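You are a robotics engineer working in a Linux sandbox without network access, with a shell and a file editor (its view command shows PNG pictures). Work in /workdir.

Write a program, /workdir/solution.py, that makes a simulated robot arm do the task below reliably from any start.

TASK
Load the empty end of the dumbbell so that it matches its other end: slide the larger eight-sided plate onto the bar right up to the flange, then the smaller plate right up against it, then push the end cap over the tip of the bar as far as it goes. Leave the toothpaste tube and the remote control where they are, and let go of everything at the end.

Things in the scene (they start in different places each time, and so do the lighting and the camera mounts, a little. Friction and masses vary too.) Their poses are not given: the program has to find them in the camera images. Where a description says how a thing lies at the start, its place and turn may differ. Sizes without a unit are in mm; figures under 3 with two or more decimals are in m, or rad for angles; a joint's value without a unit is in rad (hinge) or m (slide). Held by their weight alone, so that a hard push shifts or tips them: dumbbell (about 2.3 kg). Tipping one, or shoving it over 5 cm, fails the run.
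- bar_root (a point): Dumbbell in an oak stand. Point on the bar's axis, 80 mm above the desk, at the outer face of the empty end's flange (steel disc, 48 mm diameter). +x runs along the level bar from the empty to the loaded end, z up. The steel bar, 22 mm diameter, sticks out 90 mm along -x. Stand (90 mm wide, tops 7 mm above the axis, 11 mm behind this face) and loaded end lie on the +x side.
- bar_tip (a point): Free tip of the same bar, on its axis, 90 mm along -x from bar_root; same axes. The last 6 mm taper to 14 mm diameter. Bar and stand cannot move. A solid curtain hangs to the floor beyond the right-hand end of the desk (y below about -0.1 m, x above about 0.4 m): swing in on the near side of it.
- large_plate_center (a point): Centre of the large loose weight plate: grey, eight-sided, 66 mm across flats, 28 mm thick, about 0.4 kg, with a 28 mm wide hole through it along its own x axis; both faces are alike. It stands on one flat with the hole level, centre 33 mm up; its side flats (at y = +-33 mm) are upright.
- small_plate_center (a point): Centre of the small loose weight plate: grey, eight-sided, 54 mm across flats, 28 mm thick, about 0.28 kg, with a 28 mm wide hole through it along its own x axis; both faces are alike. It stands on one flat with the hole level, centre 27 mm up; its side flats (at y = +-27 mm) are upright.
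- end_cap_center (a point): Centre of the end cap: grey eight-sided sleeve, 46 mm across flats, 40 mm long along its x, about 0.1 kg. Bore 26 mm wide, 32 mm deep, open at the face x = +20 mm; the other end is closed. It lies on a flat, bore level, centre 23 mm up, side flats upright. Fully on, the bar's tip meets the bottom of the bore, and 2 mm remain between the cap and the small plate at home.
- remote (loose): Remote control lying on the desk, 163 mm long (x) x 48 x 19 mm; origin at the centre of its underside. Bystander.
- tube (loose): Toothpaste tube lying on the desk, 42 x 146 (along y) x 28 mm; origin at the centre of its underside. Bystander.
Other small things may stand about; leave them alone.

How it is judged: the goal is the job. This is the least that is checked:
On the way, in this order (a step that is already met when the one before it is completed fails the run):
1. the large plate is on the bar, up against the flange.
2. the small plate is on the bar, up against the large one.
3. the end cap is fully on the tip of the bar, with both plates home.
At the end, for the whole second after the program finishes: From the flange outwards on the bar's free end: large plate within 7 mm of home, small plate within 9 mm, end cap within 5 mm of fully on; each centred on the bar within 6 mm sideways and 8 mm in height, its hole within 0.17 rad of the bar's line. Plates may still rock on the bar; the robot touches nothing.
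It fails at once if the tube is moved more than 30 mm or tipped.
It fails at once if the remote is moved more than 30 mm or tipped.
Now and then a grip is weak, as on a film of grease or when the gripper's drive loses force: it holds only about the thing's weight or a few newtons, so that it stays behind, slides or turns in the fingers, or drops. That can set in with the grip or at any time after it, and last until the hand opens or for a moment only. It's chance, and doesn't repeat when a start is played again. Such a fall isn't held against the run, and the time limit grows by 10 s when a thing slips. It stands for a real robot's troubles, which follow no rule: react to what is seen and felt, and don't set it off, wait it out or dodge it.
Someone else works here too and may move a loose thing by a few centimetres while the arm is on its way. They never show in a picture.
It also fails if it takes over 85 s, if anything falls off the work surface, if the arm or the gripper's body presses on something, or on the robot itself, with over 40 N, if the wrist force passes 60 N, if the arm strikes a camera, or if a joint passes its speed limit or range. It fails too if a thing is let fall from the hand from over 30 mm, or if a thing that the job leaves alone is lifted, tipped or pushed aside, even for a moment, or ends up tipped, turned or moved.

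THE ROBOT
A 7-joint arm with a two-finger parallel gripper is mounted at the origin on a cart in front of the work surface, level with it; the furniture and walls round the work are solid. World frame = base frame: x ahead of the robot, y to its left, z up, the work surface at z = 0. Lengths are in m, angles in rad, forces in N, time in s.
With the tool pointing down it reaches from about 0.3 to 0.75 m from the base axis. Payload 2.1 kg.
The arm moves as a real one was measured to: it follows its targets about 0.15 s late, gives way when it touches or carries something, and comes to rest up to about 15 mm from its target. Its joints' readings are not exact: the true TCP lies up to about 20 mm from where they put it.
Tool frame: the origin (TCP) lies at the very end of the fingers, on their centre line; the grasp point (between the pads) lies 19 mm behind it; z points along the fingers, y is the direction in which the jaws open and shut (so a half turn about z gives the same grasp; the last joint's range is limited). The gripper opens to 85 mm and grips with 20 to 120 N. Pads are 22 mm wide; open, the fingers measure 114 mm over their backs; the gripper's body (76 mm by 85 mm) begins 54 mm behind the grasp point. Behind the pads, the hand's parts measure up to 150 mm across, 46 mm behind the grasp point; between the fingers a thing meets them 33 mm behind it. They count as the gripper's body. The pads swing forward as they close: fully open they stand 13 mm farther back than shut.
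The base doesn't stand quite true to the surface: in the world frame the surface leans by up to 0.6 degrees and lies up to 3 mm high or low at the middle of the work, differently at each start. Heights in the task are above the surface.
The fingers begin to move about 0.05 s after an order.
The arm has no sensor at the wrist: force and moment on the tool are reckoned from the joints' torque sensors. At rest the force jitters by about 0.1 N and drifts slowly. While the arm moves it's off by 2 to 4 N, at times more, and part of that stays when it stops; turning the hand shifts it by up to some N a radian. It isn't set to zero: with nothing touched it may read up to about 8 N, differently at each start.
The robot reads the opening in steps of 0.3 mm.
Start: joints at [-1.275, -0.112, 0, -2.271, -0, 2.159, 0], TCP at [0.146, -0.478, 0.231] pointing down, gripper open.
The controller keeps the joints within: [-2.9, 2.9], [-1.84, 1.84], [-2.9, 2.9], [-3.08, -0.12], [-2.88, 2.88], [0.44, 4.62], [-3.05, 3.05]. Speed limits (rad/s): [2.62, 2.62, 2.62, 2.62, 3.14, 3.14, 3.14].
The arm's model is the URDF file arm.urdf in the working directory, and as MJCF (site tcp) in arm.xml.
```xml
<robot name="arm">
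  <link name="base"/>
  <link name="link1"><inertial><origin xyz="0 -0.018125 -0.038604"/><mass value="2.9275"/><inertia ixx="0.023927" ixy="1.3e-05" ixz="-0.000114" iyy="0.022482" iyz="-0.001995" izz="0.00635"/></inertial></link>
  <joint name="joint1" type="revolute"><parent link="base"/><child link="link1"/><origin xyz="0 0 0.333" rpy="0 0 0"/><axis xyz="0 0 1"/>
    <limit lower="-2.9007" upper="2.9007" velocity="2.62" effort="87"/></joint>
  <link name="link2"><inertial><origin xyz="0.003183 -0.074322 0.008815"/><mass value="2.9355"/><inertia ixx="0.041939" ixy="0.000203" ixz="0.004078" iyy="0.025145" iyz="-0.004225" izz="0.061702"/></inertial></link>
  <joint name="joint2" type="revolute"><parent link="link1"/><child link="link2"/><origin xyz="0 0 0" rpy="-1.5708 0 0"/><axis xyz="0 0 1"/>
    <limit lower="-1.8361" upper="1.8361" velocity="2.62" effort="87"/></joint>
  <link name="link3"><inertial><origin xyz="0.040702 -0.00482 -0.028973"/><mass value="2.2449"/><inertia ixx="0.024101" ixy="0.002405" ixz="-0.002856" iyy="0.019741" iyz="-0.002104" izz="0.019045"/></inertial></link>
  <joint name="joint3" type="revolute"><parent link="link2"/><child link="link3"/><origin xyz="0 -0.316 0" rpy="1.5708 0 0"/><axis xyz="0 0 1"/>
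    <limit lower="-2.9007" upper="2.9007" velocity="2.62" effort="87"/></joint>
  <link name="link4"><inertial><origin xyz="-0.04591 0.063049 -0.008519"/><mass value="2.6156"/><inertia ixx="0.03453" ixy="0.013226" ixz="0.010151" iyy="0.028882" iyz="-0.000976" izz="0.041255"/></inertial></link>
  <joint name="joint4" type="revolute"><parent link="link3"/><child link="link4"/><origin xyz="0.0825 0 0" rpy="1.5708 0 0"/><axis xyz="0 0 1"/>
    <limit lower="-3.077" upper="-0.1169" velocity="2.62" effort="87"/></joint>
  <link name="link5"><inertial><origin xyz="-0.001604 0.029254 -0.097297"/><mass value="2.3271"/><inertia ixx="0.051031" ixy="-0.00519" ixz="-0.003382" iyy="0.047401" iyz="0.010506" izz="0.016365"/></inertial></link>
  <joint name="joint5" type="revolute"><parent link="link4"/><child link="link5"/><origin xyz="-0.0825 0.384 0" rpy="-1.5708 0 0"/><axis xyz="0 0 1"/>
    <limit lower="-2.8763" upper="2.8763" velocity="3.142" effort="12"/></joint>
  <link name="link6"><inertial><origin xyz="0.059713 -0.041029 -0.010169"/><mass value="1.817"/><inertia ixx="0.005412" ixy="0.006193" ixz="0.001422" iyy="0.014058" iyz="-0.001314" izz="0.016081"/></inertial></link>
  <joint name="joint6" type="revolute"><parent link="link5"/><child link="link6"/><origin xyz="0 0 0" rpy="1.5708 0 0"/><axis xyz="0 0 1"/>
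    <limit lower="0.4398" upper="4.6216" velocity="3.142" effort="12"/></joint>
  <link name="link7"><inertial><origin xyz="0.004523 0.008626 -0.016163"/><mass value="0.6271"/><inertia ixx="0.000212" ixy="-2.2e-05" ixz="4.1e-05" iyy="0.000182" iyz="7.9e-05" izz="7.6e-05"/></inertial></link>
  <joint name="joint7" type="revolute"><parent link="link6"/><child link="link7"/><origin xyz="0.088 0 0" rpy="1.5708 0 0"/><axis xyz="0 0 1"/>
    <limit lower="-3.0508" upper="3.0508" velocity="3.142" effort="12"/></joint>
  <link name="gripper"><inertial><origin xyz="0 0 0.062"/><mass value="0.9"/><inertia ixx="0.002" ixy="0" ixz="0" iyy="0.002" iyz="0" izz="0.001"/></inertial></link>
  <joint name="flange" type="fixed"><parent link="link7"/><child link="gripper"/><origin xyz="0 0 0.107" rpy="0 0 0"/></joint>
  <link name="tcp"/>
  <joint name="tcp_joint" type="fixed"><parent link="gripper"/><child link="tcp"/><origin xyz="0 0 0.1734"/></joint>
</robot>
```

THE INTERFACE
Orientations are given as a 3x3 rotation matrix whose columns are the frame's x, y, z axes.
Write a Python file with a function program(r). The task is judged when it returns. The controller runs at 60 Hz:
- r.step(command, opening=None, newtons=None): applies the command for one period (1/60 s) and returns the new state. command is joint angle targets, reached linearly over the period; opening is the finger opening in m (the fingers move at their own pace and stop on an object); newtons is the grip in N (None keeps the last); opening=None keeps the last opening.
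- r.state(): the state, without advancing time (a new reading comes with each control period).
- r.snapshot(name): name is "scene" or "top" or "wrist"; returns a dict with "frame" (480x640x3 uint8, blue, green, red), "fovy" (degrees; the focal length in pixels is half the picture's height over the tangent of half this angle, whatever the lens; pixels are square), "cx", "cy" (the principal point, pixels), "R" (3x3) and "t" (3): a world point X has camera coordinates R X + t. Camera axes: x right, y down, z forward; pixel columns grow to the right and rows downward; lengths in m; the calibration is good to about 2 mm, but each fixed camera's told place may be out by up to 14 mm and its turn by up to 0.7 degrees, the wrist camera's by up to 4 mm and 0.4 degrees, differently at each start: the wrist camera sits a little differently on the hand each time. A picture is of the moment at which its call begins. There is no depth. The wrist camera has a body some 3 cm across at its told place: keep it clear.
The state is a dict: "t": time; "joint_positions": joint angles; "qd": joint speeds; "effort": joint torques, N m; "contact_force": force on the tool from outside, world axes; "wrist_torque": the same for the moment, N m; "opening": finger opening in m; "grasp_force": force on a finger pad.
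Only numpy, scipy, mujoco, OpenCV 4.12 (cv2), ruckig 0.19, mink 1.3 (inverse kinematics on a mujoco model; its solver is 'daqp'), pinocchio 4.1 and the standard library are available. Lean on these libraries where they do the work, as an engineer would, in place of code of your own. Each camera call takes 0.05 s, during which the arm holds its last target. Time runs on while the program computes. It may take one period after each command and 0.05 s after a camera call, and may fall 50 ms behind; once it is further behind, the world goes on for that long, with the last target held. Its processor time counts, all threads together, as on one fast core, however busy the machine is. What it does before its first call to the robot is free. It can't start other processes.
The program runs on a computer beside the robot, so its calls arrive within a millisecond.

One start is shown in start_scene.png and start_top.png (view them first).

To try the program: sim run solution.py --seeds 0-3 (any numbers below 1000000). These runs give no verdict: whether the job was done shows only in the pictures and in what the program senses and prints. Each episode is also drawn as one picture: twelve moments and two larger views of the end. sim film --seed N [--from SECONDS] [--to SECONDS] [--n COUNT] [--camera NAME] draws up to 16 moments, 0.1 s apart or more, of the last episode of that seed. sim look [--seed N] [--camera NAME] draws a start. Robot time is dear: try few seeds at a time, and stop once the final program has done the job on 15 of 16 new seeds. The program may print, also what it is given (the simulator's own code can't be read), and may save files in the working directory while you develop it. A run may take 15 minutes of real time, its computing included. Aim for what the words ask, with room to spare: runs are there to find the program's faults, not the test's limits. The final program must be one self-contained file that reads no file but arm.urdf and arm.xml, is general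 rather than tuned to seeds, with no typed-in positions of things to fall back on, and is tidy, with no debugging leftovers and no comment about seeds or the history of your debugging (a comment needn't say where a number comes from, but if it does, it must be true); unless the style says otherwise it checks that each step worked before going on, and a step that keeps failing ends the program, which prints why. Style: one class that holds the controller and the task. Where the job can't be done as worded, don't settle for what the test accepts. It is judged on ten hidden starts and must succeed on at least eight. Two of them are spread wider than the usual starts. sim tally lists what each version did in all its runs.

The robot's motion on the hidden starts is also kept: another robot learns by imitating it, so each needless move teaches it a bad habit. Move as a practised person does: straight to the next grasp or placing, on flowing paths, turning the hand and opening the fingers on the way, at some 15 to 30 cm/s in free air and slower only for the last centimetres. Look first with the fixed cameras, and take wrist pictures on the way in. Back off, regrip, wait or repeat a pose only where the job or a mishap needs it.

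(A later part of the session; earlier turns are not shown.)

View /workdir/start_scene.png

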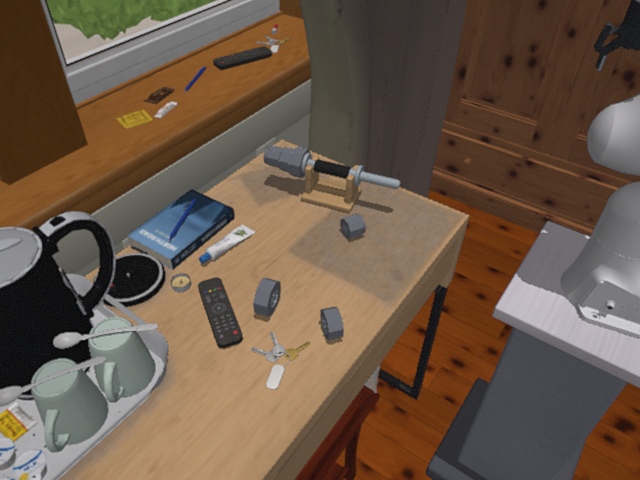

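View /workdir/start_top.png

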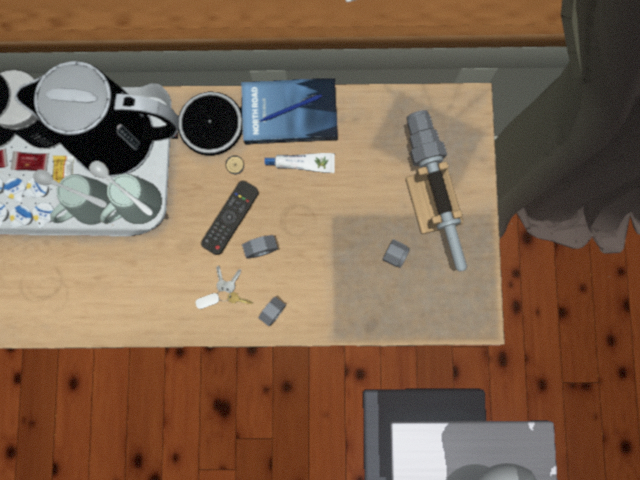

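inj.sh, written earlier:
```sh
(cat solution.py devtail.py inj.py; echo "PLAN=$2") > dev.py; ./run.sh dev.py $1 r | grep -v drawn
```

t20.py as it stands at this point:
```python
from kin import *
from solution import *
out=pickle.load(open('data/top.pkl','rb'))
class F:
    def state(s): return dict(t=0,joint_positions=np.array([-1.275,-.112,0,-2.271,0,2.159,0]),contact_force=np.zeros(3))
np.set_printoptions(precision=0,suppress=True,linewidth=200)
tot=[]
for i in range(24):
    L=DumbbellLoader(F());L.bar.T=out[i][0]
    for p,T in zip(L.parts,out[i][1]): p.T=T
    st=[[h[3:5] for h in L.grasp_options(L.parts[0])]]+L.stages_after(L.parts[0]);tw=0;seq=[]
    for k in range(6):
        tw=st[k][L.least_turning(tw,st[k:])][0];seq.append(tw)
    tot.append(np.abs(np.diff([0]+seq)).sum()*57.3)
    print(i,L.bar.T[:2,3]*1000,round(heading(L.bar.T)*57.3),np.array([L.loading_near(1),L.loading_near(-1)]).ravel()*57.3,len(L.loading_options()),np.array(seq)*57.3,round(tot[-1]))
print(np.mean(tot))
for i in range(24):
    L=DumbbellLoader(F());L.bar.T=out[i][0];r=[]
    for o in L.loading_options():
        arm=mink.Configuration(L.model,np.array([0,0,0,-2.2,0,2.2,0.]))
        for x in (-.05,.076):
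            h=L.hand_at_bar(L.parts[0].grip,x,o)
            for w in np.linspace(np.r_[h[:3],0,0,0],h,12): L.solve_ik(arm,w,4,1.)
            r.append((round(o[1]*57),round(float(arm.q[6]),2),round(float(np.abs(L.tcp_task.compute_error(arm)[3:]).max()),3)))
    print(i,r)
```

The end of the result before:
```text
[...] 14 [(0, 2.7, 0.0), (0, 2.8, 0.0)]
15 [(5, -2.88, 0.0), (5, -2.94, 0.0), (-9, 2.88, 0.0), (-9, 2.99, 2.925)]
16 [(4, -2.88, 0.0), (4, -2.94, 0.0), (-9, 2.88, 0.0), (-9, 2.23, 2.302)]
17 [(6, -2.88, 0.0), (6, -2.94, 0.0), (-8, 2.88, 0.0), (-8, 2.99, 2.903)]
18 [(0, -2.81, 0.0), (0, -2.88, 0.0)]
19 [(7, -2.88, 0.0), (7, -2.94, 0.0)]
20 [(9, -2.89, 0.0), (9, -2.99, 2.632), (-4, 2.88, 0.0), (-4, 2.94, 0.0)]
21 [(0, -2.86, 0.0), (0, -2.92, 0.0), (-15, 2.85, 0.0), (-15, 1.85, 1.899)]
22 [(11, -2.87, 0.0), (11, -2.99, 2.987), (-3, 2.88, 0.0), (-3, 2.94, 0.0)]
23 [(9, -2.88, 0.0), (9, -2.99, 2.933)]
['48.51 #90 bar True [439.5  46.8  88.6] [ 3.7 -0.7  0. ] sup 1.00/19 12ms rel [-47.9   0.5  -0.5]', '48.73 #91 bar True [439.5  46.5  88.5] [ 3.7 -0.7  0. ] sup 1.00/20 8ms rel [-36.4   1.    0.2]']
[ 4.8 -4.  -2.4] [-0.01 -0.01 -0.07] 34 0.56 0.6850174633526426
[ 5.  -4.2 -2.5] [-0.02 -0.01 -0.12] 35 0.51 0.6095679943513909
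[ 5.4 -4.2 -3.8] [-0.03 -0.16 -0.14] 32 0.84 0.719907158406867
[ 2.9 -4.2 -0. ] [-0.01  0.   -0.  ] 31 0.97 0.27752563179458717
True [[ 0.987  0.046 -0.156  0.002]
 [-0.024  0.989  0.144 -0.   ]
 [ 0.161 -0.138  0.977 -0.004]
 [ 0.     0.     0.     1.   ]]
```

```bash
cd /workdir && sed -i 's/^        for x in (-.05,.076):/        for x in (-.05,.076):\n            arm=mink.Configuration(L.model,np.array([0,0,0,-2.2,0,2.2,0.]))/' t20.py && python t20.py | tail -24 | grep -c "2.99"; bash inj.sh 13 "[(2,'bar',-0.006,0.4)]"; python show.py 13 e | grep -v "held True\| bar True\|part True"; python show.py 13 p;cp pics/$(ls -t pics | head -1) f.png
```

View /workdir/f.png

View /workdir/m.png

```text
0
seed 13: ran (43.66 s, 0.17 s of it while the program computed)
  peaks (forces smoothed over 0.04 s; joint_speed as a share of its limit): {'wrist_N': 11.2, 'joint_speed': 0.7}; upsets: ['large_plate was moved 32 mm at 2.9 s']
  printed:
    23.5 INJECT (2, 'bar', -0.006, 0.4)
    23.6 s: the grip on the end cap has gone slack
    31.5 s: the grip on the end cap has gone slack
    DONE 42.3 [' 0.9', ' 0.7', ' 2.9', ' 0.2']
1 run
0.15 == fetch large plate goal [ 145.7 -478.2  229.8] [-0.   0.  -0.2]
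2.81 #3 bar False [547.5 167.5  80. ] [ 5.6 -0.   0. ]  0ms
2.81 #3 part False [459.1 288.7  33. ] [-4. -0. -0.]  7ms
3.08 #4 bar False [547.5 167.5  80. ] [ 5.6 -0.   0. ]  0ms
3.34 #5 bar False [532.2 129.9  83.9] [ 5.6 -0.   0. ]  0ms
4.54 == grip large plate goal [442.  252.1  26.8] [146.4  -0.    0. ]
4.71 == carry large plate goal [442.  252.1  26.8] [146.4  -0.    0. ]
5.61 #11 bar False [532.2 129.9  83.9] [ 5.6 -0.   0. ]  0ms rel [-68.3  85.4  -1.2]
6.09 == slide_on large plate goal [498.2 151.1  77. ] [169.3   2.    2.3]
8.26 == leave large plate goal [622.2 160.5  76.8] [171.5   2.4   3.1]
8.26 == let_go large plate goal [622.2 160.5  76.8] [171.5   2.4   3.1]
9.16 #20 on_bar True [620.6 162.3  85.8] [ 6.2 -0.2  1. ] sup 0.80/35 11ms SHORT 0.9
9.16 == fetch small plate goal [519.5 323.6 146.8] [ 2.7 -0.   0. ]
11.99 == grip small plate goal [534.8 350.   19.5] [1.2 0.  0. ]
12.16 == carry small plate goal [534.8 350.   19.5] [1.2 0.  0. ]
14.47 == slide_on small plate goal [493.4 150.9  74.1] [169.3   2.1  -0.8]
16.29 == leave small plate goal [589.  158.8  74.7] [171.3   2.5  -0.2]
16.29 == let_go small plate goal [589.  158.8  74.7] [171.3   2.5  -0.2]
17.19 #39 on_bar True [592.6 160.3  87.6] [ 7.6 -0.9 -6.2] sup 0.83/35 12ms SHORT 0.7
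17.19 == fetch end cap goal [612.5 286.9 142.8] [14.6 -0.   0. ]
19.84 == grip end cap goal [627.9 311.3  14.8] [11.3 -0.   0. ]
20.01 == carry end cap goal [627.9 311.3  14.8] [11.3 -0.   0. ]
22.36 == slide_on end cap goal [489.2 150.6  73.2] [169.2   2.1  -1.8]
23.52 INJECT
23.64 == recover end cap goal [565.1 157.8  73.6] [170.6   2.1  -2. ]
23.79 == relocate end cap goal [548.7 160.8 205. ] [169.8   2.1  -2. ]
25.14 #58 on_bar False [554.6 157.2  90.1] [ 6.  -0.8 -1.8] sup 0.03/35 28ms SHORT 2.9
25.14 == fetch end cap goal [548.7 160.8 205. ] [169.8   0.    0. ]
30.19 == grip end cap goal [466.7 138.7  13.9] [20.9 -0.   0. ]
30.36 == carry end cap goal [466.7 138.7  13.9] [20.9 -0.   0. ]
31.54 == recover end cap goal [489.9 150.1  75.1] [169.6   1.8  -1.7]
31.89 == put_down end cap goal [489.9 150.1  75.1] [98.3  0.9 -1.5]
33.62 == let_go end cap goal [466.5 139.1  11.6] [99.  -0.4 -1.3]
33.71 == fetch end cap goal [464.3 141.4 144.6] [98.6 -0.4 -1.3]
33.77 #69 part False [466.6 139.1  27.6] [-65.1   0.    0. ] sup 0.86/29 16ms ev 0.000
38.23 == grip end cap goal [467.9 136.6  15.2] [99.3 -0.   0. ]
38.39 == carry end cap goal [467.9 136.6  15.2] [99.3 -0.   0. ]
39.64 == slide_on end cap goal [493.5 150.1  75.6] [169.1   1.9  -0.6]
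41.27 == leave end cap goal [560.1 156.   75.2] [170.3   2.4   0.5]
41.27 == let_go end cap goal [560.1 156.   75.2] [170.3   2.4   0.5]
42.17 #86 on_bar True [557.4 157.3  87.3] [ 6.3 -1.4 -0.2] sup 0.89/28 17ms SHORT 0.2
late steps []
```

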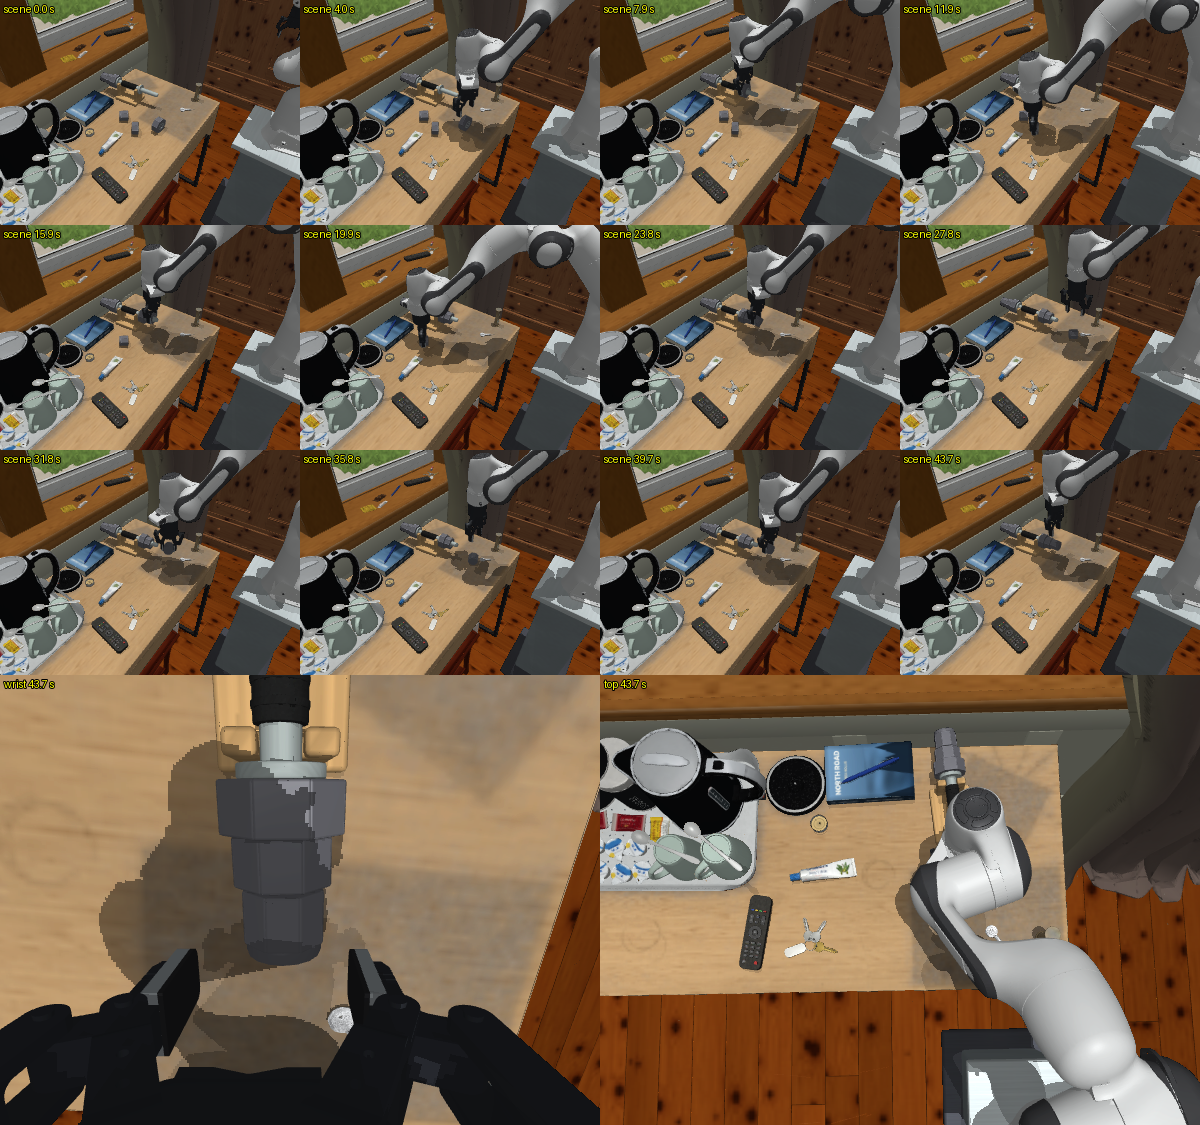

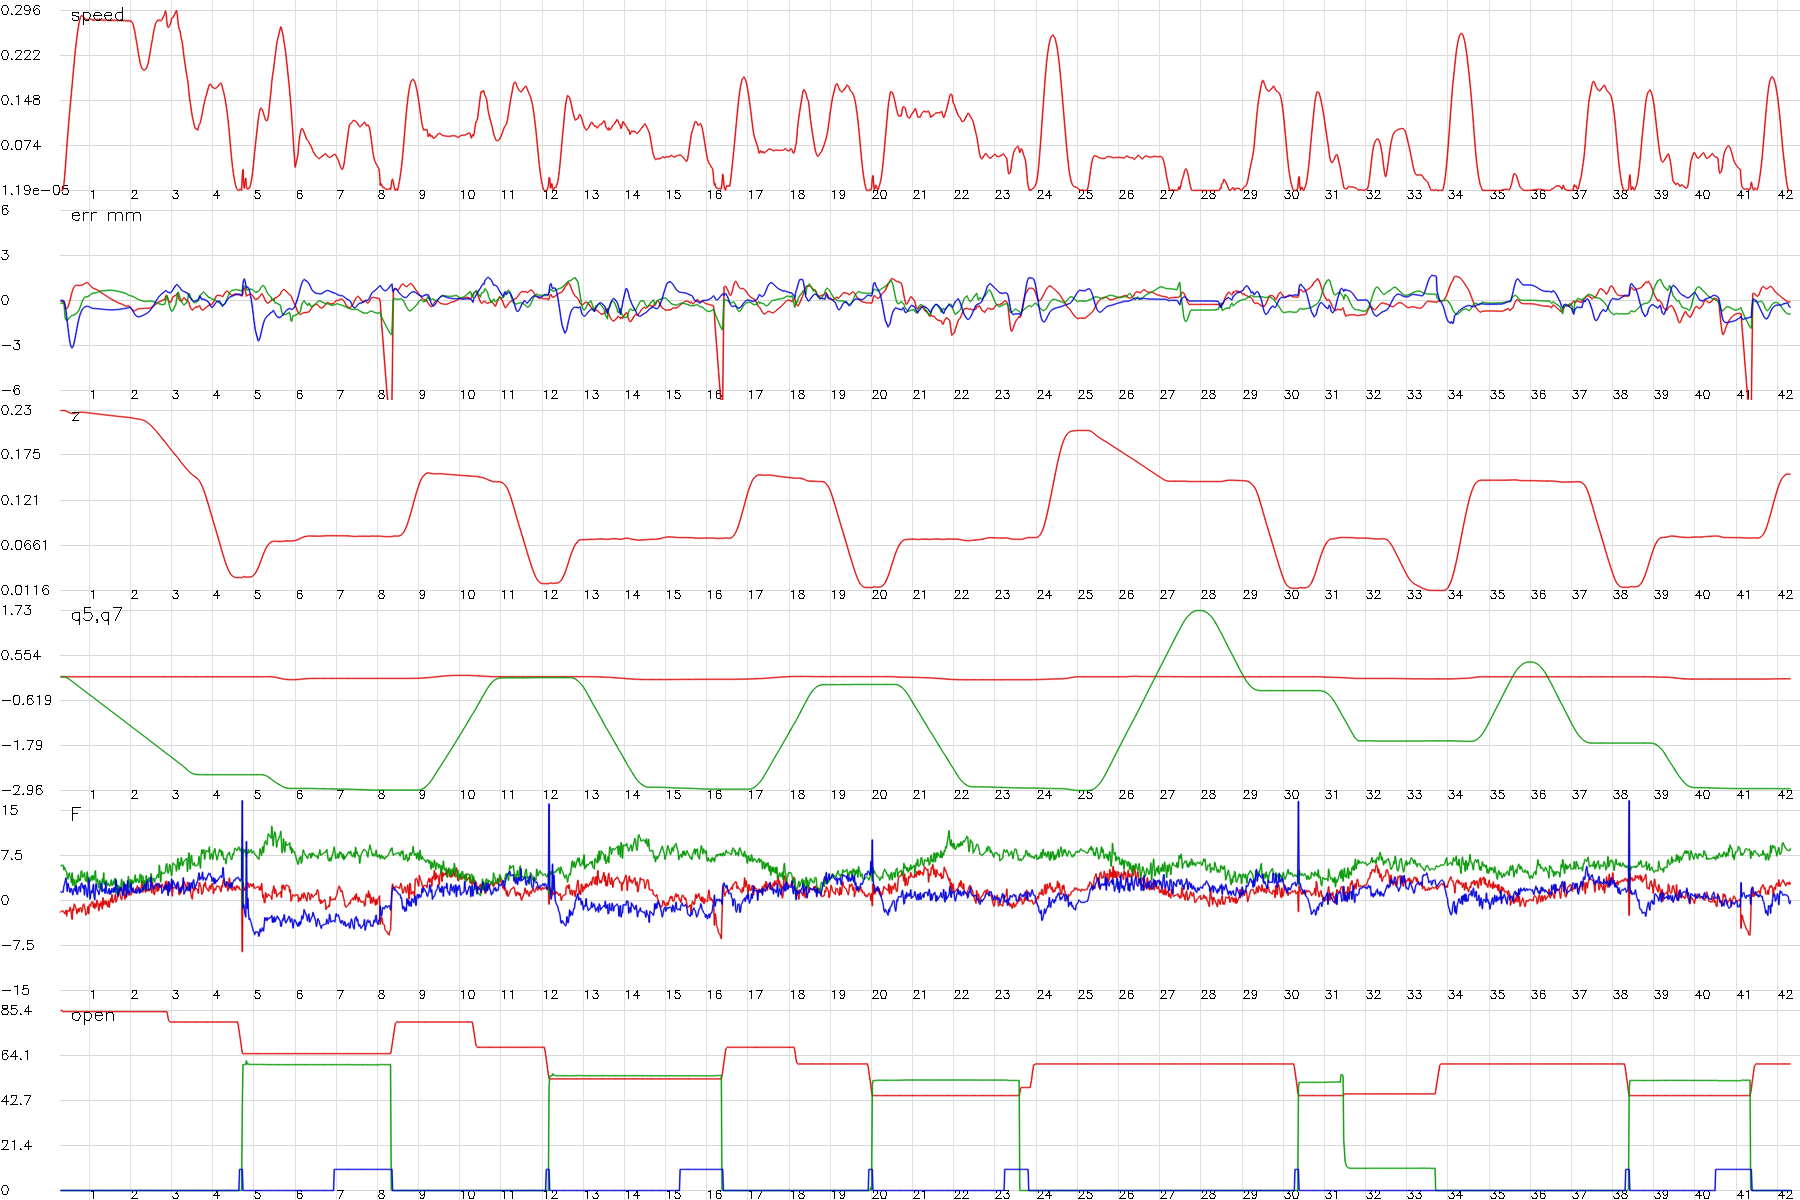

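```bash
cd /workdir && python show.py 13 i "[3,4,5]"; cp m2.png a.png; python show.py 10 i "[3,4,5]"; cp m2.png b.png; python show.py 9 i "[3,4,5]"; python -c "
import cv2,numpy as np
cv2.imwrite('m2.png',np.vstack([cv2.imread(f) for f in ('a.png','b.png','m2.png')]))"; python show.py 13 e | awk '$1>25 && $1<38'; python - <<'E'
import pickle,re,numpy as np,glob
top=pickle.load(open('data/top.pkl','rb'))
for s in top:
    try: ev=pickle.load(open(f'data/r_{s}.pkl','rb'))[2]
    except Exception: continue
    b=[e for e in ev if ' bar True' in e]
    n=lambda e:np.array([float(x) for x in re.findall(r'-?\d+\.\d*',e)][1:4])
    c=[e for e in b if 'rel' in e]
    print(s,b[0][:5],np.round(n(b[0])-top[s][0][:3,3]*1000),np.round(n(c[3])-top[s][0][:3,3]*1000))
E
```

View /workdir/m2.png

```text
25.14 #58 on_bar False [554.6 157.2  90.1] [ 6.  -0.8 -1.8] sup 0.03/35 28ms SHORT 2.9
25.14 == fetch end cap goal [548.7 160.8 205. ] [169.8   0.    0. ]
27.38 #59 part True [467.8 137.6  27.8] [-142.9    0.     0. ] sup 0.76/46 12ms ev 0.050
28.38 #60 part True [468.5 138.5  29.1] [-142.5    0.     0. ] sup 1.00/46 7ms ev 0.101
28.64 #61 part True [467.9 137.8  28.2] [-142.8    0.     0. ] sup 1.00/47 11ms ev 0.171
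28.91 #62 part True [468.3 137.5  26.3] [-142.8    0.     0. ] sup 1.00/44 10ms ev 0.206
29.18 #63 part True [468.  137.4  27.1] [-142.5    0.     0. ] sup 0.98/44 9ms ev 0.171
29.44 #64 part True [467.5 137.6  27.6] [-142.6    0.     0. ] sup 0.98/44 10ms ev 0.148
29.71 #65 part True [466.7 138.7  27.9] [-142.6    0.     0. ] sup 0.98/45 7ms ev 0.152
30.19 == grip end cap goal [466.7 138.7  13.9] [20.9 -0.   0. ]
30.36 == carry end cap goal [466.7 138.7  13.9] [20.9 -0.   0. ]
30.73 #66 held True [ -0.4   0.2 -13.7] [0.4 1.1 0.1] sup 0.80/45 8ms
31.04 #67 held True [ -0.4   0.2 -13.6] [0.6 1.2 0.3] sup 0.80/45 11ms
31.36 #68 held True [ -0.4   0.2 -13.6] [0.6 1.3 0.3] sup 0.80/45 8ms
31.54 == recover end cap goal [489.9 150.1  75.1] [169.6   1.8  -1.7]
31.89 == put_down end cap goal [489.9 150.1  75.1] [98.3  0.9 -1.5]
33.62 == let_go end cap goal [466.5 139.1  11.6] [99.  -0.4 -1.3]
33.71 == fetch end cap goal [464.3 141.4 144.6] [98.6 -0.4 -1.3]
33.77 #69 part False [466.6 139.1  27.6] [-65.1   0.    0. ] sup 0.86/29 16ms ev 0.000
34.04 #70 part True [466.2 138.8  29.5] [115.4   0.    0. ] sup 0.97/38 11ms ev 0.002
35.41 #71 part True [468.7 135.9  27.7] [-64.8   0.    0. ] sup 0.76/46 9ms ev 0.038
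36.41 #72 part True [468.7 136.1  27.2] [-64.8   0.    0. ] sup 1.00/46 8ms ev 0.145
36.67 #73 part True [468.6 135.8  27.6] [-64.6   0.    0. ] sup 1.00/47 8ms ev 0.167
36.94 #74 part True [468.9 135.2  28.2] [-64.8   0.    0. ] sup 1.00/44 10ms ev 0.184
37.21 #75 part True [469.3 134.8  29. ] [-64.6   0.    0. ] sup 1.00/44 8ms ev 0.148
37.48 #76 part True [469.  135.3  29. ] [-64.7   0.    0. ] sup 1.00/44 9ms ev 0.148
37.74 #77 part True [467.9 136.6  29.2] [-64.5   0.    0. ] sup 0.98/44 5ms ev 0.117
0 2.99  [ 7. -4. 12.] [ 4.  1. 10.]
1 6.62  [ 21. -23.   8.] [ 20. -24.   7.]
2 3.22  [ 9. -9. -2.] [-1. -6.  6.]
3 2.42  [9. 3. 8.] [9. 8. 3.]
4 2.55  [ 28. -14.   9.] [ 24. -10.  10.]
5 3.73  [17. -4.  3.] [13. -1.  5.]
6 3.05  [13.  2. 11.] [ 9.  4. 10.]
7 2.77  [ 9. -7.  7.] [ 5. -2.  7.]
8 2.28  [14. -1.  7.] [9. 3. 6.]
9 6.88  [  0. -14.   6.] [ -4. -10.   7.]
10 3.08  [ 19. -11.   5.] [12. -7.  9.]
13 5.83  [ -2. -10.   9.] [ -2. -11.   9.]
20 2.74  [16. 10.  6.] [11. 16.  9.]
```

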